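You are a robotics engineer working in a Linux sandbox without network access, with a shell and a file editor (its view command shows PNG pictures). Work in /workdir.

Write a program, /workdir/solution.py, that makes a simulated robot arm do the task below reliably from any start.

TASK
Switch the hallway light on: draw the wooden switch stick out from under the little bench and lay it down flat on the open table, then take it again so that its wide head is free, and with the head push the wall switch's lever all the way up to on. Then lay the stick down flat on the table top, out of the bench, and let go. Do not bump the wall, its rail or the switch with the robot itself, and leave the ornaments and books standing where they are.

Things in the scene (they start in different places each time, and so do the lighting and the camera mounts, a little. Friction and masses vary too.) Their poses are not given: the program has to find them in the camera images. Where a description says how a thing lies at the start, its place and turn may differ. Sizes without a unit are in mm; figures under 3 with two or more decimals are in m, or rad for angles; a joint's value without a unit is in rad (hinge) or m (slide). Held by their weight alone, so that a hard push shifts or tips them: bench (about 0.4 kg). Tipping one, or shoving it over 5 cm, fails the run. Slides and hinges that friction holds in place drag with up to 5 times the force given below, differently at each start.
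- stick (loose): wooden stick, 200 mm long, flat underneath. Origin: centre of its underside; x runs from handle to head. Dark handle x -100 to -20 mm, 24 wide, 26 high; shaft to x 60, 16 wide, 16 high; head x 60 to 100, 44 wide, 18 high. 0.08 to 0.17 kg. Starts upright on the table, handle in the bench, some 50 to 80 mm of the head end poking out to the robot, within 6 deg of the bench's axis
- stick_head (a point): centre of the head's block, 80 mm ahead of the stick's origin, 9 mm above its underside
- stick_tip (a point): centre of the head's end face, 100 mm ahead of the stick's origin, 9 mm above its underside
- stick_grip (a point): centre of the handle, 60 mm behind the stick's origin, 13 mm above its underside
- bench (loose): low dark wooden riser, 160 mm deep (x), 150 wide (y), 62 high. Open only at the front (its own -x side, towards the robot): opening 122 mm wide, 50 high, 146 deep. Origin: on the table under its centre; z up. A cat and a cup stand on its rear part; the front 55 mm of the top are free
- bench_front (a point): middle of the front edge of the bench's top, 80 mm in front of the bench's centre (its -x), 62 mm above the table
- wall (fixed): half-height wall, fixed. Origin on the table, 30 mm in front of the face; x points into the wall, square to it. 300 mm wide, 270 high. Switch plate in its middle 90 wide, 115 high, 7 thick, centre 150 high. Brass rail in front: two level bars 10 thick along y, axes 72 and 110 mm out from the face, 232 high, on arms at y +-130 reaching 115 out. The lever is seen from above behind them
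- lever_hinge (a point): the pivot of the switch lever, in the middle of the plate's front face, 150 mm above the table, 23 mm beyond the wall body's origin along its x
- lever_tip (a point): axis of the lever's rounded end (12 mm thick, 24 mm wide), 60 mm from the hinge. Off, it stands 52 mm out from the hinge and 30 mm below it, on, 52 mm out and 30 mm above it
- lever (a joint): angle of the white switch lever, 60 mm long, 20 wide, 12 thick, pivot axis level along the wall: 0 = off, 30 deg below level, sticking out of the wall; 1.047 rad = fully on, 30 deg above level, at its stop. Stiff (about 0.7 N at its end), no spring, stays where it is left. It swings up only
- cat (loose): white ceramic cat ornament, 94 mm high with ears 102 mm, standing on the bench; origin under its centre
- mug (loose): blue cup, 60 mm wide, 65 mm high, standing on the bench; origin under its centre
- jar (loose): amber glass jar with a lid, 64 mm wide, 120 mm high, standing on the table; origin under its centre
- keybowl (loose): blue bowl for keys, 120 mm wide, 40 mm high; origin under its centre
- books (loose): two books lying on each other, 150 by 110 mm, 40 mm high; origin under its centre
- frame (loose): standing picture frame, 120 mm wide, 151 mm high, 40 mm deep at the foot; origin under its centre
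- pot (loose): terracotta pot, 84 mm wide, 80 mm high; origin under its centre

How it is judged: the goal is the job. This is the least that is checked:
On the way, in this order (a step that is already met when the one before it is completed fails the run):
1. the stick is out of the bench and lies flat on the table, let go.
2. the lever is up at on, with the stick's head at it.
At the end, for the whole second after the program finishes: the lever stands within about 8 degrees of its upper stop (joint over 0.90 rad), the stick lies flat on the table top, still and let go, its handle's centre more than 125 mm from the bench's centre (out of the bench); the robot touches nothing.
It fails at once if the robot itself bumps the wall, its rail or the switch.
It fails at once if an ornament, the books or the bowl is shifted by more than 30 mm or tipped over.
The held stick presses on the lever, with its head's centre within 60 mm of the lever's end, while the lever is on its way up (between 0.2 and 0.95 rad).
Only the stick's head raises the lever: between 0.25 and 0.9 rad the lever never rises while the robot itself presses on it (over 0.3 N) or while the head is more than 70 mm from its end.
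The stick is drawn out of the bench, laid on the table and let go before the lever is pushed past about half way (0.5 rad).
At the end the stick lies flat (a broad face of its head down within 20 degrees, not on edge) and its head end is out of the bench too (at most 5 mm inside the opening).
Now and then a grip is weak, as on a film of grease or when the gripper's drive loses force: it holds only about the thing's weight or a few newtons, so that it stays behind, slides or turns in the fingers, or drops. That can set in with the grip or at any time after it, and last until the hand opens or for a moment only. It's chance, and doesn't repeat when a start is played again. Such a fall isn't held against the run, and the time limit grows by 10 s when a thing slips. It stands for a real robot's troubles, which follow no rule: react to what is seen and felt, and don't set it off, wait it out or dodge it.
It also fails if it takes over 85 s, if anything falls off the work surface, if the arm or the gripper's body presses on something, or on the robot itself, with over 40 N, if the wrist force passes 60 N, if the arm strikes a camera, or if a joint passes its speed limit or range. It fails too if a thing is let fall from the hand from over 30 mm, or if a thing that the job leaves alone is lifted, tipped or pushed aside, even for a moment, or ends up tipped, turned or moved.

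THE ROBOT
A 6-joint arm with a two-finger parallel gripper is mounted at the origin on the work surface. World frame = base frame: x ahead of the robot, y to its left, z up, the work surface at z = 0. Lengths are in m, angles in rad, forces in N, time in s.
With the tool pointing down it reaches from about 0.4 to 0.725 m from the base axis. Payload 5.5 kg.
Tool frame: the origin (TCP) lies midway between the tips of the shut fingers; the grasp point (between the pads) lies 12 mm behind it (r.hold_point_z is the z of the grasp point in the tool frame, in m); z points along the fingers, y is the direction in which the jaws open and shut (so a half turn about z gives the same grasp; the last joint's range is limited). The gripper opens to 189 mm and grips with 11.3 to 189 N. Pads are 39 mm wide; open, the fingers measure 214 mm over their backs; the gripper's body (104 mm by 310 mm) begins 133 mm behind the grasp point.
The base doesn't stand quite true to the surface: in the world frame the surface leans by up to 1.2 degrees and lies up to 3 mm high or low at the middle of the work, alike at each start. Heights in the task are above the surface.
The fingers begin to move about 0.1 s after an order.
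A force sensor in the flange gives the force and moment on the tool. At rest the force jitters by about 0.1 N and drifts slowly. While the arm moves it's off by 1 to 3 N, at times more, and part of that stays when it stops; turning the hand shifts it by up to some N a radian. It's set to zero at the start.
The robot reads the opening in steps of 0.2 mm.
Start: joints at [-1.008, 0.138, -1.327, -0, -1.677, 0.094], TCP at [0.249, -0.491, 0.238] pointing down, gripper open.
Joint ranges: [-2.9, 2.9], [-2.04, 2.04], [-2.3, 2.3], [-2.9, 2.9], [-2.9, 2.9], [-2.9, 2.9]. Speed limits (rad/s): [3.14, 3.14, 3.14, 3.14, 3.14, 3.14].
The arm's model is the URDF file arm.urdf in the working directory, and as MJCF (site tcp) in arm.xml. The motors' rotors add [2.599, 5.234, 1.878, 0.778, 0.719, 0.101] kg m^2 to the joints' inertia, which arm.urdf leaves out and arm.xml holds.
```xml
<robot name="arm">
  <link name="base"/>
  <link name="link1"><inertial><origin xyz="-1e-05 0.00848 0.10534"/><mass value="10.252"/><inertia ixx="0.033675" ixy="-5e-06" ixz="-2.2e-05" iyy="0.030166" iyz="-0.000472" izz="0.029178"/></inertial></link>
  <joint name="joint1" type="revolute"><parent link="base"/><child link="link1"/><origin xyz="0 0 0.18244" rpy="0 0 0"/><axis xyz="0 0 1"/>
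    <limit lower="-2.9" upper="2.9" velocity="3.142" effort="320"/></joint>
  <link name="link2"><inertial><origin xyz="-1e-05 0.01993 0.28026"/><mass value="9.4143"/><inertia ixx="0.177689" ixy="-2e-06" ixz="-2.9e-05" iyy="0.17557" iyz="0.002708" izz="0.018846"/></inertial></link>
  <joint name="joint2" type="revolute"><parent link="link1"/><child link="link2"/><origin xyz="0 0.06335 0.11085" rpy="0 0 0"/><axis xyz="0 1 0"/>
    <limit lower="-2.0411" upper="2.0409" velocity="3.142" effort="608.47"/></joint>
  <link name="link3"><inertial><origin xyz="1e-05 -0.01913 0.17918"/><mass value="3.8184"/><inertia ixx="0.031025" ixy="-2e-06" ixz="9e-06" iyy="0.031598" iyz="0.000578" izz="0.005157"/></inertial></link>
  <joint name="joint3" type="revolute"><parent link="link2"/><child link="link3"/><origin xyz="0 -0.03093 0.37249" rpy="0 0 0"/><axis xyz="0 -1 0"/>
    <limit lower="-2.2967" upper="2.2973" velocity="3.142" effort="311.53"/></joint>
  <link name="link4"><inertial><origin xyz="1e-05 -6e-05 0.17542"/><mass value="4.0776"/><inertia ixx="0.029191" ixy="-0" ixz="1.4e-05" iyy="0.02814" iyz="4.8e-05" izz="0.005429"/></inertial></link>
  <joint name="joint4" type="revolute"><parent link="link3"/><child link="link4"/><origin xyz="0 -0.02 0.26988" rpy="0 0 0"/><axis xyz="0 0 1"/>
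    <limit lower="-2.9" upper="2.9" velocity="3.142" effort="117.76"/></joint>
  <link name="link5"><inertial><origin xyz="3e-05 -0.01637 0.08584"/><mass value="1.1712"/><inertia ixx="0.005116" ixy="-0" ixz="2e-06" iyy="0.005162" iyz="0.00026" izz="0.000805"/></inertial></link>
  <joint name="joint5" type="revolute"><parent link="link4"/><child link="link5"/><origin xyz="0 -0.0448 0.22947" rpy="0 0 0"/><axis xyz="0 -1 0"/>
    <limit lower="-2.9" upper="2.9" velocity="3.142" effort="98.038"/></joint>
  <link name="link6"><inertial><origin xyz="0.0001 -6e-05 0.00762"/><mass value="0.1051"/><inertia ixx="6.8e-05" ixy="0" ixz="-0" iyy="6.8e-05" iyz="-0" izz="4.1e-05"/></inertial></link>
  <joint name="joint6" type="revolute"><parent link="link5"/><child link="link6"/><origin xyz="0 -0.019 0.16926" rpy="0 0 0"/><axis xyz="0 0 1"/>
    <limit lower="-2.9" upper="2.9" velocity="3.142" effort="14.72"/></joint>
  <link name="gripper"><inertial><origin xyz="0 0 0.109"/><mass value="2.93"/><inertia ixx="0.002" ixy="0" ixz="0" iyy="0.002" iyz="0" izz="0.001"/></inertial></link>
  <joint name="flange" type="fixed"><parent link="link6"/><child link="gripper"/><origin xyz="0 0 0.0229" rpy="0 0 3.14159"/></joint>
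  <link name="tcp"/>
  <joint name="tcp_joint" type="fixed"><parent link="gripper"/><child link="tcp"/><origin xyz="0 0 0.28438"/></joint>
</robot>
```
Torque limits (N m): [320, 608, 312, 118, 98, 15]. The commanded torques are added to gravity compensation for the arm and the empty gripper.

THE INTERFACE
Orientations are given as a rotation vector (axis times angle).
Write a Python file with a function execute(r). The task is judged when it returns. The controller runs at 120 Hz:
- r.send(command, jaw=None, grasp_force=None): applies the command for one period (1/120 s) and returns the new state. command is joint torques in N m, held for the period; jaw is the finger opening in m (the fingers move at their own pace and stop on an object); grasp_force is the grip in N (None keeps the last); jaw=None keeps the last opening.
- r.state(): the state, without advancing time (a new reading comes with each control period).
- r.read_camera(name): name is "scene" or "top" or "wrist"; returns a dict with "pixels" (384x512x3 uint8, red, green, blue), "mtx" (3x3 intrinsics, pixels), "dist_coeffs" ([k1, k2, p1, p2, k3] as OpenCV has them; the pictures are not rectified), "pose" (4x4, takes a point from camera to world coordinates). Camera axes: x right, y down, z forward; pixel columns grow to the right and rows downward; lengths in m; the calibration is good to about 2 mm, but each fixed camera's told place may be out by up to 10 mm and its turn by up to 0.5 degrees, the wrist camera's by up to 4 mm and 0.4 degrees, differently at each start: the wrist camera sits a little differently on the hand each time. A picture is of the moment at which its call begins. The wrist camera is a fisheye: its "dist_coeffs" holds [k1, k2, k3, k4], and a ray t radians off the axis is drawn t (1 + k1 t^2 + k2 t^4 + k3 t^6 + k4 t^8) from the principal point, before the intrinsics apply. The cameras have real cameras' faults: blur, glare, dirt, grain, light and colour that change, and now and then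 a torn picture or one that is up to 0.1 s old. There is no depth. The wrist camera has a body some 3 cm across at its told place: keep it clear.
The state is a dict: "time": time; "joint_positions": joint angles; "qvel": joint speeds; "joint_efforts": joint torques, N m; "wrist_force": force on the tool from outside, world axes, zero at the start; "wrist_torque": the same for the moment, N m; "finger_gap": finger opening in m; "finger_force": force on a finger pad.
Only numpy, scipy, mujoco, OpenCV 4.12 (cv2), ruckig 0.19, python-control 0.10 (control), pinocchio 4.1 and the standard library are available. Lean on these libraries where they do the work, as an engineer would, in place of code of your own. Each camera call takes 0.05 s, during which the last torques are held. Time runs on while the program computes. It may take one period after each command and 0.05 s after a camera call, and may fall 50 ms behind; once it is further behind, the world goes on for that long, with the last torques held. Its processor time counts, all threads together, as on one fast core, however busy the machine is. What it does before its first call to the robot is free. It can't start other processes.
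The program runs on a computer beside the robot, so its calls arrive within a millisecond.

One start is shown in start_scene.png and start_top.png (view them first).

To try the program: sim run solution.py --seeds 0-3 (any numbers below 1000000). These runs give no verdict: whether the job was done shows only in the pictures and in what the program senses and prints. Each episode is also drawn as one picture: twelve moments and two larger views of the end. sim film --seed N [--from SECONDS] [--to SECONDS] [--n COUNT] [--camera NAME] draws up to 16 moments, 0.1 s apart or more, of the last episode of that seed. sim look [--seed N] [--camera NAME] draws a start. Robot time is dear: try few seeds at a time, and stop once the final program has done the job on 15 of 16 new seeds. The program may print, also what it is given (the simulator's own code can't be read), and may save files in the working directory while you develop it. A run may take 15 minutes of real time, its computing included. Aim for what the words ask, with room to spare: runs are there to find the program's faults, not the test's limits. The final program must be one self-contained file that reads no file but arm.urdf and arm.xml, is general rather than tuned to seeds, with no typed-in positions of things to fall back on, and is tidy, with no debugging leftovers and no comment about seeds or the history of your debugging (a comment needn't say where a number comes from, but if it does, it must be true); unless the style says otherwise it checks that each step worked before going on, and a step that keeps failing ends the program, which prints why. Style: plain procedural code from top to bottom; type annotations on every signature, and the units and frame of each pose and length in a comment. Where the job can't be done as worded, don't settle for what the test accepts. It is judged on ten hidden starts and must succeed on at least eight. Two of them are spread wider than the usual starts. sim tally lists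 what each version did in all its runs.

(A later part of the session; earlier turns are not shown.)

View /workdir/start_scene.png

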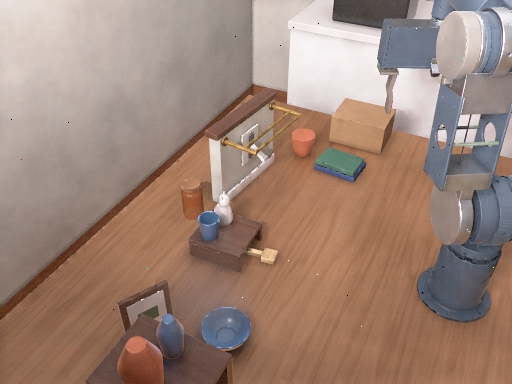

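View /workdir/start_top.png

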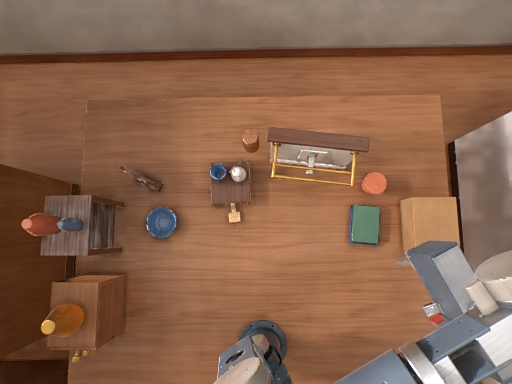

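```bash
cd /workdir; cp solution.py solution_debug.py; sed -i -E '/^ *print\((f"  |"  )/d' solution.py; grep -n 'print' solution.py; awk 'length>100{print FILENAME": "FNR}' solution.py; sed -n '1,420p' solution.py
```

```bash
cd /workdir; sed -n '421,$p' solution.py
```

```text
721:    print(f"{arm.robot.state()['time']:5.1f} s  {message}")
1005:    """Entry point: do the job, or print why it could not be done."""
"""Switch the hallway light on with the wooden stick from under the bench.

Units are m, rad, N and s throughout. The world frame is the robot's base frame.
A pose is [x, y, z, yaw, pitch, roll] (Z-Y-X Euler angles) in the world frame, unless a
comment names another frame; a path is an array of poses joined by straight lines.
The stick, bench and wall frames are those of the task. The hand frame is the tool frame
turned half a turn about its x axis: origin at the TCP, x towards the wrist camera, y along
the jaws, z up the fingers. Zero pitch and roll thus mean that the fingers point down.
"""
import itertools
from dataclasses import dataclass
from typing import Any, Callable, Iterable, NamedTuple, Sequence

import cv2
import numpy as np
import pinocchio as pin
import ruckig
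from scipy.interpolate import CubicSpline
from scipy.ndimage import maximum_filter
from scipy.spatial.transform import Rotation

Array = np.ndarray
cv2.setNumThreads(1)

# ------------------------------------------------------------------------------ constants

DT = 1 / 120  # s, control period
ARM = pin.buildModelFromUrdf("arm.urdf")
ARM.armature[:] = [2.599, 5.234, 1.878, 0.778, 0.719, 0.101]  # kg m^2
ARM_DATA = ARM.createData()
TCP = ARM.getFrameId("tcp")
HAND_TO_TOOL = np.diag([1.0, -1.0, -1.0, 1.0])
DRY_FRICTION = np.array([11.0, 21.0, 23.0, 6.3, 3.7, 0.65])  # N m, measured on the arm
VISCOUS_FRICTION = np.array([6.0, 12.0, 9.5, 2.0, 2.0, 0.45])  # N m s/rad
KP, KD = 1500.0, 65.0  # 1/s^2 and 1/s, gains on the joint acceleration
PLAN_MARGIN, MOVE_MARGIN = 0.032, 0.010  # rad kept from the joints' ends by plans and by moves
JOINT_SPEED, JOINT_ACCEL = 2.2, 7.0  # rad/s, rad/s^2
FAST, CARRY, SLOW, CREEP = 0.40, 0.20, 0.03, 0.012  # m/s, speeds of the TCP
TCP_ACCEL = 1.2  # m/s^2

# Hand poses (world frame) that overlook the table; the later ones get round glare.
SURVEY_POSES = np.array([[0.33, y, 0.30, 0.0, -0.25, 0.0] for y in (0.0, 0.15, -0.15)])
HOVER_HEIGHT = 0.165  # m, TCP above the table: the gripper's body clears the wall's top
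HIGH_HEIGHT = 0.32  # m, TCP above the table: the fingers clear it too
GRIP_HEIGHT = 0.009  # m, TCP above the table when it takes the stick
JAW_OPEN, JAW_NARROW = 0.08, 0.054  # m, openings for the head and for the handle
EMPTY_GAP = 0.01  # m, fingers closer than this hold nothing
JAW_SPEED = 0.08  # m/s, when closing on the stick
LEAST_RADIUS = 0.33  # m, the lowered hand comes no nearer to the base axis
LEAST_ROOM = 0.4  # share of the wanted clearance below which a motion is refused
FIRM_GRIP, SOFT_GRIP = 150.0, 15.0  # N
TOUCH_FORCE, STOP_FORCE, BUMP_FORCE = 4.0, 12.0, 35.0  # N: table, lever's stop, anything else
ATTEMPTS = 4

HEAD_X, HANDLE_X, TIP_X = 0.080, -0.062, 0.100  # m, stick frame: the two grips and the tip
HEAD_WIDTH, HANDLE_WIDTH, HEAD_HEIGHT = 0.044, 0.024, 0.018  # m
PUSH_X = -0.014  # m, wall frame: where the stick's tip rises, 37 mm in front of the hinge
LEVER_OFF_Z = 0.114  # m above the table: underside of the lever's end when it is off
LEVER_ON_Z = 0.1645  # m above the table: underside of the lever at PUSH_X when it is on


class Failure(Exception):
    """A step cannot be done; the message says why."""


class View(NamedTuple):
    """A picture reduced to its edges, with the calibration of its camera."""
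    camera: Array  # 4x4, camera to world, m
    mtx: Array
    dist: Array
    fisheye: bool
    sharp: Array  # per pixel: edge direction (cos, sin of twice the angle), brightness slope
    blurred: Array  # the same, smoothed for coarse searches


class Box(NamedTuple):
    """An obstacle: an upright box that stands on the table."""
    pose: Array  # of the thing that it belongs to, world frame
    low: tuple[float, float]  # m, least x and y in that thing's frame
    high: tuple[float, float, float]  # m, greatest x, y and z in that thing's frame
    margin: float  # m, the clearance wanted


@dataclass
class Arm:
    """The robot and what was last ordered of it."""
    robot: Any
    pose: Array  # hand pose, world frame
    jaw: float  # m, ordered opening
    grip: float = FIRM_GRIP  # N


@dataclass
class Scene:
    """What is known of the things on the table; all poses are in the world frame."""
    wall: Array
    bench: Array
    books: Array
    bowl: Array
    stick: Array
    table_z: float  # m, height of the table top, world frame
    views: list[View]  # the pictures of the survey


# ------------------------------------------------------------------------------- geometry

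def pose_of(x: float = 0, y: float = 0, z: float = 0,
            yaw: float = 0, pitch: float = 0, roll: float = 0) -> Array:
    """A pose (m, rad) from the parts that are not zero."""
    return np.array([x, y, z, yaw, pitch, roll], float)


def matrices(poses: Array) -> Array:
    """The 4x4 transform of a pose, or of each pose in an array."""
    out = np.zeros(poses.shape[:-1] + (4, 4))
    out[..., :3, :3] = Rotation.from_euler("ZYX", poses[..., 3:]).as_matrix()
    out[..., :3, 3], out[..., 3, 3] = poses[..., :3], 1.0
    return out


def transform(poses: Array, points: Array) -> Array:
    """Points (m, in the frame of a pose or of each of several poses) in the world frame."""
    mats = matrices(poses)
    return points @ np.swapaxes(mats[..., :3, :3], -1, -2) + mats[..., None, :3, 3]


def offset(pose: Array, step: Array) -> Array:
    """Add `step` (m, rad; one or many), whose x and y lie along and across the pose's heading."""
    cos, sin = np.cos(pose[..., 3]), np.sin(pose[..., 3])
    out = pose + step
    out[..., 0] = pose[..., 0] + cos * step[..., 0] - sin * step[..., 1]
    out[..., 1] = pose[..., 1] + sin * step[..., 0] + cos * step[..., 1]
    return out


def relative(pose: Array, other: Array) -> Array:
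    """The step (m, rad) for which offset(pose, step) is `other`."""
    return offset(pose_of(yaw=-pose[3]), other - pose) + pose_of(yaw=pose[3])


def at_height(pose: Array, z: float) -> Array:
    """The same pose at height z (m, world frame)."""
    return pose + pose_of(z=z - pose[2])


def unwind(pose: Array) -> Array:
    """The same hand pose with its yaw within half a turn of its bearing from the base."""
    turns = np.round((pose[3] - np.arctan2(pose[1], pose[0])) / (2 * np.pi))
    return pose - pose_of(yaw=2 * np.pi * turns)


def grid(*axes: Sequence[float]) -> Array:
    """Every combination of the values on the axes, as poses; axes left out are zero."""
    axes += ([0.0],) * (6 - len(axes))
    return np.stack(np.meshgrid(*axes, indexing="ij"), -1).reshape(-1, 6)


def span(half: float, step: float) -> Array:
    """Evenly spaced values from -half to half."""
    count = round(half / step)
    return np.arange(-count, count + 1) * step


def samples(path: Array) -> Array:
    """Poses along a path, at most 15 mm or 0.1 rad apart."""
    legs = []
    for start, end in itertools.pairwise(path):
        change = np.abs(end - start)
        count = max(np.linalg.norm(change[:3]) / 0.015, change[3:].max() / 0.1)
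        legs.append(np.linspace(start, end, int(count) + 2))
    return np.vstack(legs)


# ------------------------------------------------------------------------------ arm motion

def hand_matrix(q: Array) -> Array:
    """4x4 transform from the hand frame to the world (m) at joint angles q (rad)."""
    pin.framesForwardKinematics(ARM, ARM_DATA, q)
    return ARM_DATA.oMf[TCP].homogeneous @ HAND_TO_TOOL


def hand_pose(q: Array) -> Array:
    """Hand pose (world frame) at joint angles q (rad)."""
    mat = hand_matrix(q)
    return unwind(np.r_[mat[:3, 3], Rotation.from_matrix(mat[:3, :3]).as_euler("ZYX")])


def joint_path(poses: Array, margin: float) -> Array | None:
    """Elbow-up joint angles (rad) for successive hand poses (world frame).

    Returns None if one is out of reach or within `margin` (rad) of the end of a joint's range.
    """
    bearing = np.arctan2(poses[0, 1], poses[0, 0])
    q = np.array([bearing, 0.0, -1.9, 0.0, -1.3, bearing - poses[0, 3]])
    angles = []
    for goal in matrices(poses):
        for _ in range(15):
            now = hand_matrix(q)
            error = np.r_[goal[:3, 3] - now[:3, 3], pin.log3(goal[:3, :3] @ now[:3, :3].T)]
            if np.abs(error).max() < 1e-6:
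                break
            jacobian = pin.computeFrameJacobian(ARM, ARM_DATA, q, TCP, pin.LOCAL_WORLD_ALIGNED)
            q = q + np.clip(np.linalg.solve(jacobian, error), -0.5, 0.5)
        else:
            return None
        if np.any(np.abs(q) > ARM.upperPositionLimit - margin):
            return None
        angles.append(q)
    return np.array(angles)


def wait(arm: Arm, seconds: float) -> Array:
    """Stand still, held by gravity compensation and joint friction; the mean wrist force (N)."""
    states = [arm.robot.send(np.zeros(6), jaw=arm.jaw, grasp_force=arm.grip)
              for _ in range(max(1, round(seconds / DT)))]
    return np.mean([state["wrist_force"] for state in states], axis=0)


def move(arm: Arm, goal: Array, speed: float, stop_force: float | None = None) -> bool:
    """Move the hand straight to `goal` (world frame) at up to `speed` (m/s).

    With `stop_force` (N), stop and return True once the vertical force opposes the motion by
    that much. Any greater bump raises Failure.
    """
    rest_force = wait(arm, 0.1 if stop_force else DT)
    start = hand_pose(arm.robot.state()["joint_positions"])
    knots = np.linspace(0, 1, max(5, len(samples(np.array([start, goal])))))
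    angles = joint_path(start + knots[:, None] * (goal - start), MOVE_MARGIN)
    if angles is None:
        raise Failure(f"the hand cannot reach {np.round(goal, 3)}")
    spline = CubicSpline(knots, angles)
    length = max(np.linalg.norm(goal[:3] - start[:3]), 1e-3)  # m
    sweep = max(np.abs(spline(knots, 1)).max(), 1e-3)  # rad per unit of progress

    limits, timing = ruckig.InputParameter(1), ruckig.Trajectory(1)
    limits.target_position = [1.0]
    limits.max_velocity = [min(speed / length, JOINT_SPEED / sweep)]
    limits.max_acceleration = [min(TCP_ACCEL / length, JOINT_ACCEL / sweep)]
    limits.max_jerk = [8 * limits.max_acceleration[0]]
    ruckig.Ruckig(1).calculate(limits, timing)

    state, force, stopped = arm.robot.state(), np.zeros(3), False
    for t in np.arange(0, timing.duration + 4 * DT, DT):
        (s,), (rate,), (accel,) = timing.at_time(t)
        q, qvel = state["joint_positions"], state["qvel"]
        vel = spline(s, 1) * rate
        acc = spline(s, 1) * accel + spline(s, 2) * rate ** 2
        torque = (pin.rnea(ARM, ARM_DATA, q, vel, acc + KP * (spline(s) - q) + KD * (vel - qvel))
                  - pin.computeGeneralizedGravity(ARM, ARM_DATA, q)
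                  + DRY_FRICTION * np.tanh((vel + acc * DT) / 0.003) + VISCOUS_FRICTION * vel)
        state = arm.robot.send(torque, jaw=arm.jaw, grasp_force=arm.grip)
        force += 0.5 * (state["wrist_force"] - rest_force - force)
        stopped = bool(stop_force) and force[2] * np.sign(start[2] - goal[2]) > stop_force
        if stopped or np.linalg.norm(force) > BUMP_FORCE:
            break
    wait(arm, DT)
    arm.pose = hand_pose(arm.robot.state()["joint_positions"])
    if not stopped and np.linalg.norm(force) > BUMP_FORCE:
        raise Failure(f"the hand met something unexpected at {np.round(arm.pose[:3], 3)}")
    return stopped


def follow(arm: Arm, path: Array, speed: float) -> None:
    """Move the hand along a path (world frame) at up to `speed` (m/s)."""
    for start, end in itertools.pairwise(path):
        if np.abs(end - start).max() > 0.001:
            move(arm, end, speed)


def set_jaw(arm: Arm, opening: float) -> float:
    """Order an opening (m), wait for the fingers to stop and return their gap (m)."""
    arm.jaw = opening
    wait(arm, 0.2)
    for _ in range(30):
        gap = arm.robot.state()["finger_gap"]
        wait(arm, 0.1)
        if abs(arm.robot.state()["finger_gap"] - gap) < 0.0005:
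            break
    return arm.robot.state()["finger_gap"]


# --------------------------------------------------------------------------------- vision
# An edge model has one row per sample: point (m, in the thing's frame), unit tangent, the
# sign of the brightness on its left as seen from above, and a radius (m) for round bars.

def edge(start: Sequence[float], end: Sequence[float], spacing: float,
         bright: float = 0.0, radius: float = 0.0) -> Array:
    """Edge model of a straight line from start to end (m, in the thing's frame)."""
    along = np.subtract(end, start)
    length = np.linalg.norm(along)
    count = max(1, round(length / spacing))
    points = np.array(start) + (np.arange(count)[:, None] + 0.5) / count * along
    return np.c_[points, np.tile([*along / length, bright, radius], (count, 1))]


def outline(corners: Sequence[Sequence[float]], z: float, spacing: float,
            bright: float = 0.0) -> Array:
    """Edge model of a level polyline through corners (x, y) at height z (m, thing's frame)."""
    return np.vstack([edge((*a, z), (*b, z), spacing, bright)
                      for a, b in itertools.pairwise(corners)])


def rectangle(x0: float, x1: float, y0: float, y1: float) -> list[tuple[float, float]]:
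    """Corners (m) of a rectangle, anticlockwise and closed."""
    return [(x0, y0), (x1, y0), (x1, y1), (x0, y1), (x0, y0)]


def rail_model(spacing: float) -> Array:
    """Both silhouettes of the rail's bars and arms (m, wall frame)."""
    bars = [((x, -0.125, 0.232), (x, 0.125, 0.232), 2 * spacing) for x in (-0.042, -0.080)]
    arms = [((-0.075, y, 0.232), (0.015, y, 0.232), spacing) for y in (-0.130, 0.130)]
    return np.vstack([edge(*ends, step, radius=0.005)
                      for a, b, step in bars + arms for ends in ((a, b), (b, a))])


def stick_model(spacing: float, from_x: float) -> Array:
    """Top edges of the stick ahead of from_x (m, stick frame): light wood, dark handle."""
    model = np.vstack([
        outline([(0.06, -0.008), (0.06, -0.022), (0.1, -0.022),
                 (0.1, 0.022), (0.06, 0.022), (0.06, 0.008)], 0.018, spacing, 1.0),
        outline([(-0.02, -0.008), (0.06, -0.008)], 0.016, spacing, 1.0),
        outline([(0.06, 0.008), (-0.02, 0.008)], 0.016, spacing, 1.0),
        outline(rectangle(-0.1, -0.02, -0.012, 0.012), 0.026, spacing, -0.5)])
    return model[model[:, 0] > from_x]


def shifted(model: Array, origin: Sequence[float]) -> Array:
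    """The same edge model with its origin moved to a point (m, in the thing's frame)."""
    return model - np.r_[origin, np.zeros(5)]


# Edge models: m, each in its thing's frame; that of the head has its origin under the head.
RAIL_COARSE, RAIL = rail_model(0.03), rail_model(0.01)
HEAD = shifted(stick_model(0.01, 0.04), (HEAD_X, 0, 0))
STICK = stick_model(0.005, -0.11)
BENCH = np.vstack(
    [outline([(0.06, 0.075), (-0.08, 0.075), (-0.08, -0.075), (0.06, -0.075)], 0.062, 0.01, -0.3)]
    + [edge((-0.08, y, 0), (-0.08, y, 0.05), 0.02) for y in (-0.075, -0.061, 0.061, 0.075)])
BOOKS = outline(rectangle(-0.075, 0.075, -0.055, 0.055), 0.04, 0.025)
BOWL = outline([(0.06 * np.cos(a), 0.06 * np.sin(a)) for a in np.linspace(0, 2 * np.pi, 25)],
               0.04, 0.02)
RAIL_SEEN, STICK_SEEN, HELD_SEEN = 0.22, 0.55, 0.4  # least match scores that count as seen


def look(arm: Arm, camera: str) -> View:
    """Take the median of three pictures and reduce it to edges of locally even contrast."""
    wait(arm, 0.12)  # a picture can be 0.1 s old
    shots = [arm.robot.read_camera(camera) for _ in range(3)]
    a, b, c = (shot["pixels"] for shot in shots)
    median = np.maximum(np.minimum(a, b), np.minimum(np.maximum(a, b), c))
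    image = cv2.GaussianBlur(np.log(median.astype(np.float32) + 12), (0, 0), 0.8)
    du = cv2.Sobel(image, cv2.CV_32F, 1, 0, scale=1 / 8)
    dv = cv2.Sobel(image, cv2.CV_32F, 0, 1, scale=1 / 8)
    colours = np.full(3, 1 / 3, np.float32)
    uu, vv, uv = (du * du) @ colours, (dv * dv) @ colours, (du * dv) @ colours
    strength = np.sqrt(uu + vv) + 1e-6
    contrast = strength + 1.5 * cv2.GaussianBlur(strength, (0, 0), 6) + 0.01
    sharp = np.dstack([(uu - vv) / strength, 2 * uv / strength, du @ colours, dv @ colours])
    sharp /= contrast[..., None]
    calibration = (np.float32(shots[-1][key]) for key in ("pose", "mtx", "dist_coeffs"))
    return View(*calibration, camera == "wrist", sharp, cv2.GaussianBlur(sharp, (0, 0), 1.3))


def project(view: View, points: Array) -> tuple[Array, Array]:
    """Pixel columns and rows of points (m, world frame); far quicker in bulk than OpenCV's."""
    x, y, z = np.moveaxis((points - view.camera[:3, 3]) @ view.camera[:3, :3], -1, 0)
    k = view.dist.ravel()
    if view.fisheye:
        radius = np.sqrt(x * x + y * y) + 1e-9
        angle = np.arctan2(radius, z)
        a2 = angle * angle
        scale = angle * (1 + a2 * (k[0] + a2 * (k[1] + a2 * (k[2] + a2 * k[3])))) / radius
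        x, y = x * scale, y * scale
    else:
        x, y = x / z, y / z
        r2 = x * x + y * y
        scale = 1 + r2 * (k[0] + r2 * (k[1] + r2 * k[4]))
        x, y = (x * scale + 2 * k[2] * x * y + k[3] * (r2 + 2 * x * x),
                y * scale + 2 * k[3] * x * y + k[2] * (r2 + 2 * y * y))
    return view.mtx[0, 0] * x + view.mtx[0, 2], view.mtx[1, 1] * y + view.mtx[1, 2]


def match(view: View, model: Array, mats: Array, coarse: bool) -> Array:
    """How well an edge model fits the view under each 4x4 transform to the world (m)."""
    model, scores = np.float32(model), []
    for batch in np.array_split(np.float32(mats), 1 + len(mats) * len(model) // 20000):
        turn = np.swapaxes(batch[:, :3, :3], 1, 2)
        points, tangents = model[:, :3] @ turn + batch[:, None, :3, 3], model[:, 3:6] @ turn
        if model[:, 7].any():
            side = np.cross(points - view.camera[:3, 3], tangents)
            points += side * (model[:, 7] / np.linalg.norm(side, axis=2))[..., None]
        u, v = project(view, points)
        u2, v2 = project(view, points + 0.002 * tangents)
        length = np.sqrt((u2 - u) ** 2 + (v2 - v) ** 2) + 1e-9
        nu, nv = (v2 - v) / length, (u - u2) / length
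        seen = cv2.remap(view.blurred if coarse else view.sharp, u, v, cv2.INTER_LINEAR)
        scores.append(np.mean(seen[..., 0] * (nu * nu - nv * nv) + seen[..., 1] * 2 * nu * nv
                              + model[:, 6] * (seen[..., 2] * nu + seen[..., 3] * nv), axis=1))
    return np.concatenate(scores)


def search(views: Sequence[View], model: Array, xs: Array, ys: Array, z: float,
           yaws: Array) -> Array:
    """Best pose on a grid (m, rad, world frame); views after the first may be 20 mm out."""
    poses = grid(xs, ys, [z], yaws)
    mats, total = matrices(poses), 0.0
    slack = [2 * round(0.02 / (axis[1] - axis[0])) + 1 for axis in (xs, ys)]
    for index, view in enumerate(views):
        score = match(view, model, mats, True).reshape(len(xs), len(ys), len(yaws))
        total = total + (maximum_filter(score, (*slack, 1)) if index else score)
    return poses[np.argmax(total)]


def refine(view: View, model: Array, guess: Array, reach: float,
           turn: float) -> tuple[Array, float]:
    """Best pose (world frame) within `reach` (m) and `turn` (rad) of a guess, and its score."""
    steps = grid(span(reach, 0.003), span(reach, 0.003), [0], span(turn, 0.04))
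    for level in range(4):
        poses = offset(guess, steps)
        scores = match(view, model, matrices(poses), level == 0)
```

```text
        guess = poses[np.argmax(scores)]
        steps = grid(span(0.004, 0.002), span(0.004, 0.002), [0], span(0.04, 0.02)) / 2 ** level
    return guess, float(scores.max())


def visible_stick(scene: Scene, stick: Array) -> Array:
    """Edge model (m, stick frame) of what the bench leaves in sight at a pose (world frame)."""
    hidden = distance(transform(stick, STICK[:, :3]), bench_box(scene)) < 0.003
    return STICK[~hidden | (STICK[:, 0] > 0.05)]


def refine_stick(view: View, scene: Scene, guess: Array) -> tuple[Array, float]:
    """Pose (world frame) and score of the level stick near `guess`."""
    model = shifted(visible_stick(scene, guess), (HEAD_X, 0, 0))
    head, score = refine(view, model, offset(guess, pose_of(HEAD_X)), 0.018, 0.2)
    return offset(head, pose_of(-HEAD_X)), score


def find_bench(views: Sequence[View], head: Array) -> Array:
    """Bench pose (world frame) behind the stick's head, whose pose is given for the first view."""
    steps = grid(-0.125 + span(0.021, 0.003), span(0.036, 0.003), [0], np.pi + span(0.15, 0.03))
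    total = 0.0
    for view in views:
        own_head, _ = refine(view, HEAD, head, 0.03, 0.0)
        own_head[3] = head[3]
        total = total + match(view, BENCH, matrices(offset(own_head, steps)), False)
    return offset(head, steps[np.argmax(total)])


def has_slipped(view: View, scene: Scene, stick: Array, grip_x: float) -> bool:
    """Whether the stick is seen to have slid or tipped from its pose (world frame) in the hand.

    It is held at grip_x (m, stick frame).
    """
    pivot = (grip_x, 0.0, 0.013)  # m, stick frame
    steps = grid(span(0.036, 0.003), span(0.006, 0.003), [0], span(0.15, 0.05),
                 np.arange(-0.14, 0.85, 0.07))
    poses = offset(offset(stick, pose_of(*pivot)), steps)
    scores = match(view, shifted(visible_stick(scene, stick), pivot), matrices(poses), True)
    in_place = (np.abs(steps[:, 0]) < 0.016) & (np.abs(steps[:, 4]) < 0.15)
    return scores.max() > scores[in_place].max() + 0.05


# ------------------------------------------------------------------------------- planning

# Outlines in the hand frame (m): the gripper's body, bottom and top, and the wrist camera.
BODY_POINTS = np.vstack(
    [outline(rectangle(-0.075, 0.052, -0.155, 0.155), z, 0.015)[:, :3] for z in (0.1445, 0.26)]
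    + [outline(rectangle(0.065, 0.107, -0.003, 0.038), 0.222, 0.014)[:, :3]])
# Outline of the stick's underside (m, stick frame).
STICK_POINTS = stick_model(0.015, -0.11)[:, :3] * [1, 1, 0]


def finger_points(opening: float) -> Array:
    """Outline of the fingertips (m, hand frame) at an opening (m)."""
    back = opening / 2 + 0.0125
    return grid([-0.02, 0, 0.02], [-back, -opening / 2, opening / 2, back])[:, :3]


def held_pose(hand: Array, hold: Array) -> Array:
    """Pose (world frame) of the level stick, a step `hold` from one or many hand poses."""
    return offset(hand, hold) * [1, 1, 1, 1, 0, 0]


def hand_for(stick: Array, hold: Array) -> Array:
    """The hand pose that puts the held stick at the pose `stick` (both world frame)."""
    return unwind(offset(stick - pose_of(yaw=hold[3]), -hold * [1, 1, 1, 0, 1, 1]))


def under_lever(scene: Scene, hold: Array, back: float, top: float) -> Array:
    """Hand pose (world frame) with the head `back` (m) short of PUSH_X, its top `top` (m) high."""
    return hand_for(offset(scene.wall, pose_of(PUSH_X - TIP_X - back, 0, top - HEAD_HEIGHT)), hold)


def descent(scene: Scene, grasp: Array) -> Array:
    """Path (world frame) from hovering straight down to a hand pose."""
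    return np.array([at_height(grasp, scene.table_z + HOVER_HEIGHT), grasp])


def bench_box(scene: Scene) -> Box:
    """The whole bench as an obstacle."""
    return Box(scene.bench, (-0.08, -0.075), (0.08, 0.075, 0.062), 0.008)


def bench_sides(scene: Scene) -> list[Box]:
    """The bench's side walls as obstacles for a stick that lies between them."""
    return [Box(scene.bench, (-0.08, y), (0.08, y + 0.014, 0.062), 0.01) for y in (-0.075, 0.061)]


def standing_boxes(scene: Scene) -> list[Box]:
    """Obstacles besides the bench: its ornaments, the wall, the books and the bowl."""
    return [Box(scene.bench, (-0.025, -0.085), (0.085, 0.085, 0.165), 0.015),
            Box(scene.wall, (0.015, -0.16), (0.09, 0.16, 0.285), 0.02),
            Box(scene.books, (-0.085, -0.065), (0.085, 0.065, 0.04), 0.015),
            Box(scene.bowl, (-0.06, -0.06), (0.06, 0.06, 0.04), 0.015)]


def with_margin(boxes: Iterable[Box], margin: float) -> list[Box]:
    """The same obstacles with another wanted clearance (m)."""
    return [box._replace(margin=margin) for box in boxes]


def distance(points: Array, box: Box) -> Array:
    """Distance (m) of each point (m, world frame) from a box; zero inside it."""
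    local = (points - box.pose[:3]) @ pin.rpy.rpyToMatrix(0.0, 0.0, box.pose[3])
    return np.linalg.norm(local - np.clip(local, (*box.low, -1.0), box.high), axis=-1)


def room(points: Array, boxes: Iterable[Box], leaving: bool) -> float:
    """Least clearance of an outline along a path (m, world frame), as a share of that wanted.

    A path that is `leaving` the present place need not have more than there is at its start.
    """
    shares = []
    for box in boxes:
        gaps = distance(points, box).min(axis=-1) + 1e-5
        shares.append(gaps.min() / (min(box.margin, gaps[0]) if leaving else box.margin))
    return min(shares)


def hand_room(scene: Scene, path: Array, opening: float, leaving: bool = False) -> float:
    """Share of the wanted clearance that the hand has along a path; 0 if it is out of reach."""
    rail = Box(scene.wall, (-0.086, -0.137), (0.03, 0.137, 0.239), 0.022)
    poses = samples(path)
    share = room(transform(poses, np.vstack([BODY_POINTS, finger_points(opening)])),
                 [rail, bench_box(scene), *standing_boxes(scene)], leaving)
    return share if share > LEAST_ROOM and joint_path(poses[1:], PLAN_MARGIN) is not None else 0.0


def stick_room(path: Array, hold: Array, boxes: Sequence[Box]) -> float:
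    """Share of the wanted clearance that the held stick has as the hand leaves along a path.

    The full share needs clearance at table level too, for a stick that droops in the fingers.
    """
    points = transform(held_pose(samples(path), hold), STICK_POINTS)
    return min(room(points, boxes, True), max(0.9, room(points * [1, 1, 0], boxes, True)))


def lying_room(stick: Array, boxes: Iterable[Box]) -> float:
    """Share of the wanted clearance that the stick has at a pose (world frame)."""
    return room(transform(stick, STICK_POINTS)[None], boxes, False)


def is_out(scene: Scene) -> bool:
    """Whether the stick lies well clear of the bench."""
    handle = offset(scene.stick, pose_of(HANDLE_X))
    return (lying_room(scene.stick, with_margin([bench_box(scene)], 0.02)) >= 1
            and np.linalg.norm(handle[:2] - scene.bench[:2]) > 0.14)


def choose(options: Iterable[Array], rate: Callable[[Array], float]) -> Array | None:
    """The first option with the clearance wanted, else the roomiest; None if all are too tight."""
    best, best_share = None, LEAST_ROOM
    for option in options:
        share = rate(option)
        if share >= 0.98:
            return option
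        if share > best_share + 0.02:
            best, best_share = option, share
    return best


def by_cost(steps: Array, weights: Sequence[float]) -> Array:
    """Steps (m, rad) sorted by their weighted size."""
    return steps[np.argsort(np.abs(steps) @ weights, kind="stable")]


def is_leaning(hand: Array) -> bool:
    """Whether the fingers, at a hand pose (world frame), are off the vertical."""
    return abs(hand[4]) > 0.05


def head_opening(scene: Scene, grasp: Array) -> float:
    """Opening (m) with which the fingers, at a hand pose (world frame), straddle the head."""
    aside = abs(relative(grasp, offset(scene.stick, pose_of(HEAD_X)))[1])
    return max(JAW_OPEN, HEAD_WIDTH + 2 * (aside + 0.012))


def hold_after_closing(scene: Scene, hand: Array, grip_x: float) -> Array:
    """The hold (m, rad) once the fingers, at a hand pose (world frame), have closed on the stick.

    They centre the part at grip_x (m, stick frame); the stick swings about its other end.
    """
    part = relative(hand, offset(scene.stick, pose_of(grip_x)))
    swing = -part[1] / (np.cos(part[3]) * (grip_x + np.copysign(TIP_X, grip_x)))  # rad
    return offset(part + pose_of(y=-part[1], yaw=swing), pose_of(-grip_x))


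def plan_head_grasp(scene: Scene) -> Array | None:
    """Hand pose (world frame) for taking the head, with the camera towards the handle.

    Where the rail is in the way of the gripper's body, the hand stands aside, turned or
    leaning back, and the closing fingers sweep the head over to it.
    """
    square_hold = pose_of(HEAD_X, 0, -GRIP_HEIGHT, np.pi)
    straight = hand_for(scene.stick, square_hold)

    def rate(grasp: Array) -> float:
        hold = hold_after_closing(scene, grasp, HEAD_X)
        sticks = np.array([scene.stick, held_pose(grasp, hold), held_pose(grasp, square_hold)])
        share = room(transform(sticks, STICK_POINTS), bench_sides(scene), leaving=True)
        if share < LEAST_ROOM or abs(np.sin(hold[3])) > 0.16:  # the head must sit about square
            return 0.0
        return min(share, hand_room(scene, descent(scene, grasp), head_opening(scene, grasp)))

    side = np.sign(relative(straight, scene.wall)[1])  # +1 if the wall is on the hand's left
    steps = grid([-0.004, -0.009, -0.014], -side * np.arange(0, 0.057, 0.008), [0],
                 side * np.arange(0, 0.36, 0.05), [0.0, -0.15, -0.28])
    steps = by_cost(steps, [20, 10, 0, 1.5, 5, 0])
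    return choose(offset(straight + steps * [0, 0, 0, 1, 1, 0], steps * [1, 1, 0, 0, 0, 0]), rate)


def plan_handle_grasp(scene: Scene) -> Array | None:
    """Hand pose (world frame) for taking the handle, with the camera towards the head.

    Close to the wall the hand leans back or takes the very end, to keep the camera off the rail.
    """
    def rate(grasp: Array) -> float:
        return hand_room(scene, descent(scene, grasp), JAW_NARROW)

    steps = grid([HANDLE_X, HANDLE_X - 0.018], [0], [GRIP_HEIGHT], [0], [0.0, -0.1, -0.2, -0.27])
    return choose([unwind(pose) for pose in offset(scene.stick, steps)], rate)


def plan_draw(scene: Scene, hand: Array, hold: Array) -> Array | None:
    """Hand pose (world frame) at which the stick, held by its head, has left the bench.

    A leaning hand cannot come near the base, so it only draws the stick as far as it can.
    """
    def rate_way(end: Array) -> float:
        path = np.array([hand, end])
        return min(stick_room(path, hold, bench_sides(scene) + standing_boxes(scene)[1:]),
                   hand_room(scene, path, HEAD_WIDTH, leaving=True))

    def rate_way_out(end: Array) -> float:
        share = lying_room(held_pose(end, hold), with_margin([bench_box(scene)], 0.02))
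        if share < LEAST_ROOM or np.hypot(end[0], end[1]) < LEAST_RADIUS:
            return 0.0
        return min(share, rate_way(end))

    along = pose_of(yaw=scene.bench[3] - hand[3])  # so that steps go along the bench's axis
    if is_leaning(hand):
        steps = grid(-np.arange(0.12, 0.02, -0.01), [0, -0.015, 0.015])
        return choose(offset(hand + along, steps) - along, rate_way)
    steps = grid(-np.arange(0, 0.201, 0.008), span(0.09, 0.015), [0], span(0.45, 0.15))
    steps = by_cost(steps, [1, 3, 0, 0.5, 0, 0])
    return choose(offset(hand + along, steps) - along, rate_way_out)


def plan_rest(scene: Scene, hand: Array, hold: Array) -> Array | None:
    """Hand pose (world frame) just above open table, where the handle will be easy to take."""
    boxes = [bench_box(scene), *standing_boxes(scene)]

    def rate(end: Array) -> float:
        low = at_height(end, scene.table_z - hold[2])
        stick = held_pose(low, hold)
        share = lying_room(stick, with_margin(boxes, 0.045))
        handle = unwind(offset(stick, pose_of(HANDLE_X, 0, GRIP_HEIGHT)))
        for spot in (handle, offset(handle, pose_of(-0.012)), low):
            if share < 0.7:
                return 0.0
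            share = min(share, hand_room(scene, descent(scene, spot), JAW_OPEN + 0.02))
        path = np.array([hand, end])
        return min(share, stick_room(path, hold, with_margin(boxes, 0.02)),
                   hand_room(scene, path, HEAD_WIDTH, leaving=True))

    places = grid(np.arange(0.32, 0.48, 0.03), span(0.2, 0.05), [scene.table_z], span(2.1, 0.35))
    ends = np.array([hand_for(place, hold) for place in places])
    ends[:, 2] = np.minimum(hand[2], ends[:, 2] + 0.03)
    ends = ends[np.hypot(ends[:, 0], ends[:, 1]) > LEAST_RADIUS]
    return choose(hand + by_cost(ends - hand, [1, 1, 0, 0.1, 0, 0]), rate)


def plan_carry(scene: Scene, hand: Array, hold: Array, goal: Array) -> Array | None:
    """Path (world frame) that carries the stick to a hand pose before the switch.

    Where there is room it keeps just above the table, so that a drop does no harm.
    """
    boxes = with_margin([bench_box(scene), *standing_boxes(scene)], 0.025)

    def rate(path: Array) -> float:
        share = stick_room(path, hold, boxes)
        if share < LEAST_ROOM:
            return 0.0
        return min(share, hand_room(scene, path, HANDLE_WIDTH, leaving=True))

    paths = []
    for z in (hand[2] + 0.015, goal[2]):
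        start, end = at_height(hand, z), at_height(goal, z)
        paths.append(np.array([hand, start, end, goal]))
        for x, y, turned in itertools.product((0.35, 0.32), span(0.16, 0.08), (0.5, 1.0, 0.0)):
            via = pose_of(x, y, z, hand[3] + turned * (goal[3] - hand[3]), goal[4])
            paths.append(np.array([hand, start, via, end, goal]))
    return choose(paths, rate)


# ---------------------------------------------------------------------------------- steps

def report(arm: Arm, message: str) -> None:
    """Print a line of progress with the time (s)."""
    print(f"{arm.robot.state()['time']:5.1f} s  {message}")


def travel(arm: Arm, scene: Scene, goal: Array) -> None:
    """Bring the empty hand to `goal` (world frame) by the lowest way that is clear."""
    opening = max(arm.jaw, arm.robot.state()["finger_gap"])

    def rate(path: Array) -> float:
        return hand_room(scene, path, opening, leaving=True)

    paths = [np.array([arm.pose, goal])]
    for height in (HOVER_HEIGHT, HIGH_HEIGHT):
        z = scene.table_z + height
        paths.append(np.array([arm.pose, at_height(arm.pose, z), at_height(goal, z), goal]))
    path = choose(paths, rate)
    if path is None:
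        raise Failure(f"no clear way for the hand to {np.round(goal, 3)}")
    follow(arm, path, FAST)


def survey(arm: Arm) -> Scene:
    """Find the things with all three cameras, searching the table within the arm's reach."""
    top, side = look(arm, "top"), look(arm, "scene")
    for viewpoint in SURVEY_POSES:
        move(arm, viewpoint, FAST)
        views = [look(arm, "wrist"), top, side]
        wall = search(views, RAIL_COARSE, np.arange(0.5, 0.82, 0.008), span(0.42, 0.012), 0.0,
                      span(0.6, 0.1))
        head = search(views, HEAD, np.arange(0.4, 0.7, 0.005), span(0.4, 0.005), 0.0,
                      np.pi + span(0.6, 0.2))
        wall, wall_score = refine(views[0], RAIL, wall, 0.015, 0.08)
        head, head_score = refine(views[0], HEAD, head, 0.015, 0.2)
        if wall_score > RAIL_SEEN and head_score > STICK_SEEN:
            break
    else:
        raise Failure("the wall's rail and the stick's head were not both found")
    books = search(views[:2], BOOKS, np.arange(0.25, 0.65, 0.01), span(0.55, 0.01), 0.0,
                   span(1.5, 0.15))
    bowl = search(views[:2], BOWL, np.arange(0.25, 0.65, 0.005), span(0.55, 0.005), 0.0,
                  np.zeros(1))
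    stick = offset(head, pose_of(-HEAD_X))
    return Scene(wall, find_bench(views, head), books, bowl, stick, 0.0, views)


def touch_table(arm: Arm, scene: Scene) -> None:
    """Feel for the table's height in front of the stick's head."""
    def rate(spot: Array) -> float:
        return hand_room(scene, descent(scene, spot), JAW_OPEN + 0.02)

    steps = grid(TIP_X + np.array([0.07, 0.1, 0.13]), [0, -0.05, 0.05], [0], [np.pi])
    spot = choose([unwind(pose) for pose in offset(scene.stick, steps)], rate)
    if spot is None:
        raise Failure("no free spot at which to feel for the table")
    travel(arm, scene, at_height(spot, 0.014))
    if not move(arm, at_height(spot, -0.015), CREEP, TOUCH_FORCE):
        raise Failure("the fingers did not feel the table")
    scene.table_z = arm.pose[2]
    for pose in (scene.wall, scene.bench, scene.books, scene.bowl, scene.stick):
        pose[2] = scene.table_z
    move(arm, at_height(spot, scene.table_z + 0.06), FAST)


def inspect_wall(arm: Arm, scene: Scene) -> None:
    """Fix the wall's pose from close by."""
    for aside in (0.0, 0.05, -0.05):
        travel(arm, scene, unwind(offset(scene.wall, pose_of(-0.21, aside, 0.2, pitch=-0.25))))
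        wall, score = refine(look(arm, "wrist"), RAIL, scene.wall, 0.021, 0.08)
        if score > RAIL_SEEN:
            scene.wall = wall
            return
    raise Failure("the wall's rail cannot be made out")


def inspect_bench(arm: Arm, scene: Scene) -> None:
    """Fix the poses of the bench and of the stick in it from close by."""
    for turn in (0.0, 0.3, -0.3):
        step = pose_of(TIP_X + 0.04, 0, HOVER_HEIGHT, np.pi + turn)
        travel(arm, scene, unwind(offset(scene.stick, step)))
        view = look(arm, "wrist")
        stick, score = refine_stick(view, scene, scene.stick)
        if score > STICK_SEEN:
            scene.stick = stick
            scene.bench = find_bench([view, *scene.views], offset(stick, pose_of(HEAD_X)))
            return
    raise Failure("the stick's head cannot be made out")


def search_stick(arm: Arm, scene: Scene) -> Array:
    """Pose (world frame) of the stick, looked for all over the table."""
    for viewpoint in SURVEY_POSES:
        travel(arm, scene, viewpoint)
        views = [look(arm, "wrist"), look(arm, "scene")]
        head = search(views, HEAD, np.arange(0.22, 0.7, 0.006), span(0.42, 0.006),
                      scene.table_z, np.arange(0, 2 * np.pi, np.pi / 12))
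        fits = [refine_stick(views[0], scene, offset(head + pose_of(yaw=turn), pose_of(-HEAD_X)))
                for turn in np.arange(4) * np.pi / 2]
        stick, score = fits[np.argmax([score for _, score in fits])]
        if score > STICK_SEEN:
            return stick
    raise Failure("the stick is not seen lying flat anywhere on the table")


def find_stick(arm: Arm, scene: Scene) -> None:
    """Fix the pose of the stick that the hand has just left lying."""
    stick, score = refine_stick(look(arm, "wrist"), scene, scene.stick)
    if score < STICK_SEEN:
        report(arm, "the stick is not where it was expected; searching")
        stick = search_stick(arm, scene)
    scene.stick = stick


def has_stick(arm: Arm) -> bool:
    """Whether there is something between the closed fingers."""
    return arm.robot.state()["finger_gap"] > EMPTY_GAP


def grips_firmly(arm: Arm) -> bool:
    """Whether the fingers press on something with about the force ordered."""
    return has_stick(arm) and arm.robot.state()["finger_force"] > arm.grip / 2


def check_hold(arm: Arm, scene: Scene, hold: Array, grip_x: float) -> Array | None:
    """Correct a hold (m, rad, a step from the hand to the stick) by what the wrist camera sees.

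    Returns None if the grip, at grip_x (m, stick frame), has given way.
    """
    view, expected = look(arm, "wrist"), held_pose(arm.pose, hold)
    if not grips_firmly(arm) or has_slipped(view, scene, expected, grip_x):
        report(arm, "the grip on the stick has given way")
        return None
    stick, score = refine_stick(view, scene, expected)
    return relative(arm.pose, stick) if score > HELD_SEEN else hold


def let_go(arm: Arm, scene: Scene, opening: float) -> None:
    """Open the fingers to `opening` (m) and rise to the hovering height."""
    set_jaw(arm, opening)
    move(arm, at_height(arm.pose, scene.table_z + HOVER_HEIGHT), FAST)


def close_on(arm: Arm, opening: float, width: float) -> bool:
    """Close from `opening` on a part `width` wide (m), anew if the grip is weak; True if firm."""
    for _ in range(ATTEMPTS):
        arm.grip = SOFT_GRIP
        for gap in np.arange(set_jaw(arm, opening), width, -JAW_SPEED * DT):
            arm.jaw = gap
            wait(arm, DT)
        set_jaw(arm, 0.0)
        arm.grip = FIRM_GRIP
        wait(arm, 0.3)
        if abs(arm.robot.state()["finger_gap"] - width) > 0.007:
            return False
        if grips_firmly(arm):
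            return True
        report(arm, "the grip is weak; gripping anew")
    return False


def take(arm: Arm, scene: Scene, grasp: Array, opening: float,
         grip_x: float, width: float) -> Array | None:
    """Grip the stick at grip_x (m, stick frame), where it is `width` (m) wide.

    The hand comes down to `grasp` (world frame) with the fingers at `opening` (m).
    Returns the hold, the step (m, rad) from the hand to the stick, or None after a miss.
    """
    arm.jaw = opening
    travel(arm, scene, descent(scene, grasp)[0])
    move(arm, grasp + pose_of(z=0.023), CARRY)
    blocked = move(arm, grasp, SLOW, 2 * TOUCH_FORCE)
    if blocked or not close_on(arm, opening, width):
        report(arm, "missed the stick")
        let_go(arm, scene, opening)
        return None
    return hold_after_closing(scene, arm.pose, grip_x)


def set_down(arm: Arm, scene: Scene, hold: Array) -> None:
    """Lower the stick onto the table where it is and let go."""
    flat = at_height(arm.pose, scene.table_z - hold[2])
    arm.grip = SOFT_GRIP
    if has_stick(arm):
        if arm.pose[2] > flat[2] + 0.012:
            move(arm, flat + pose_of(z=0.006), SLOW, 2 * STOP_FORCE)
        move(arm, flat - pose_of(z=0.005), CREEP, TOUCH_FORCE)
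    scene.stick = at_height(held_pose(arm.pose, hold), scene.table_z)
    let_go(arm, scene, JAW_OPEN)


def lay_on_open_table(arm: Arm, scene: Scene, hold: Array) -> None:
    """Carry the stick, if the hand still has it, to open table, lay it flat and let go."""
    if has_stick(arm):
        end = plan_rest(scene, arm.pose, hold)
        if end is None:
            raise Failure("no open place on the table for the stick")
        if end[2] < arm.pose[2] - 0.01:
            arm.grip = SOFT_GRIP  # lets a stick that has tipped in the fingers pivot flat again
        move(arm, end, CARRY)
    set_down(arm, scene, hold)


def draw_out(arm: Arm, scene: Scene) -> None:
    """Try once to take the head, draw the stick clear of the bench and lay it on open table."""
    grasp = plan_head_grasp(scene)
    if grasp is None:
        raise Failure("the hand has no room to take the stick's head")
    hold = take(arm, scene, grasp, head_opening(scene, grasp), HEAD_X, HEAD_WIDTH)
    if hold is None:
        return
    move(arm, arm.pose + pose_of(z=0.005), SLOW)
    end = plan_draw(scene, arm.pose, hold)
    if end is None:
        set_down(arm, scene, hold)
        raise Failure("no clear way to draw the stick out")
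    move(arm, end, CARRY)
    seen = None if is_leaning(end) else check_hold(arm, scene, hold, HEAD_X)
    if seen is not None and lying_room(held_pose(end, seen), [bench_box(scene)]) > LEAST_ROOM:
        lay_on_open_table(arm, scene, seen)
    else:
        set_down(arm, scene, hold)


def take_by_handle(arm: Arm, scene: Scene) -> Array:
    """Get the stick by its handle, first moving it to open table if need be; returns the hold."""
    for _ in range(2 * ATTEMPTS):
        grasp = plan_handle_grasp(scene) if is_out(scene) else None
        if grasp is None:
            draw_out(arm, scene)
        else:
            report(arm, "the stick lies out of the bench; taking its handle")
            hold = take(arm, scene, grasp, JAW_NARROW, HANDLE_X, HANDLE_WIDTH)
            if hold is not None:
                return hold
        find_stick(arm, scene)
    raise Failure("could not get hold of the stick's handle")


def push_lever(arm: Arm, scene: Scene, hold: Array) -> bool:
    """Raise the lever with the head; True if its stop was felt at the height where it belongs."""
    below = LEVER_OFF_Z - 0.014  # m above the table, for the head's top
    path = plan_carry(scene, arm.pose, hold, under_lever(scene, hold, 0.05, below))
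    if path is None:
        report(arm, "no clear way to the switch from here")
        return False
    follow(arm, path, CARRY)
    hold = check_hold(arm, scene, hold, HANDLE_X)
    if hold is None:
        return False
    move(arm, under_lever(scene, hold, 0.0, below), CARRY)
    stopped = move(arm, under_lever(scene, hold, 0.0, LEVER_ON_Z + 0.02), SLOW, STOP_FORCE)
    overshoot = arm.pose[2] - under_lever(scene, hold, 0.0, LEVER_ON_Z)[2]  # m
    move(arm, arm.pose - pose_of(z=0.008), CARRY)
    move(arm, at_height(path[-1], arm.pose[2] - 0.015), CARRY)
    switched = stopped and overshoot > -0.006
    report(arm, "felt the lever reach its stop" if switched else "did not feel the lever's stop")
    return switched


def switch_light_on(arm: Arm) -> None:
    """The whole job, step by step."""
    scene = survey(arm)
    touch_table(arm, scene)
    inspect_wall(arm, scene)
    inspect_bench(arm, scene)
    report(arm, "found the wall, the bench and the stick")

    for _ in range(ATTEMPTS):
        hold = take_by_handle(arm, scene)
        switched = push_lever(arm, scene, hold)
        lay_on_open_table(arm, scene, hold)
        find_stick(arm, scene)
        if switched:
            break
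    else:
        raise Failure("the lever did not reach its stop")

    if not is_out(scene):
        draw_out(arm, scene)
        find_stick(arm, scene)
        if not is_out(scene):
            raise Failure("the stick does not lie clear of the bench")
    report(arm, "done: the lever is up and the stick lies flat on the table")


def execute(r: Any) -> None:
    """Entry point: do the job, or print why it could not be done."""
    arm = Arm(r, hand_pose(r.state()["joint_positions"]), JAW_OPEN)
    try:
        switch_light_on(arm)
    except Failure as why:
        wait(arm, DT)
        report(arm, f"stopped: {why}")
```

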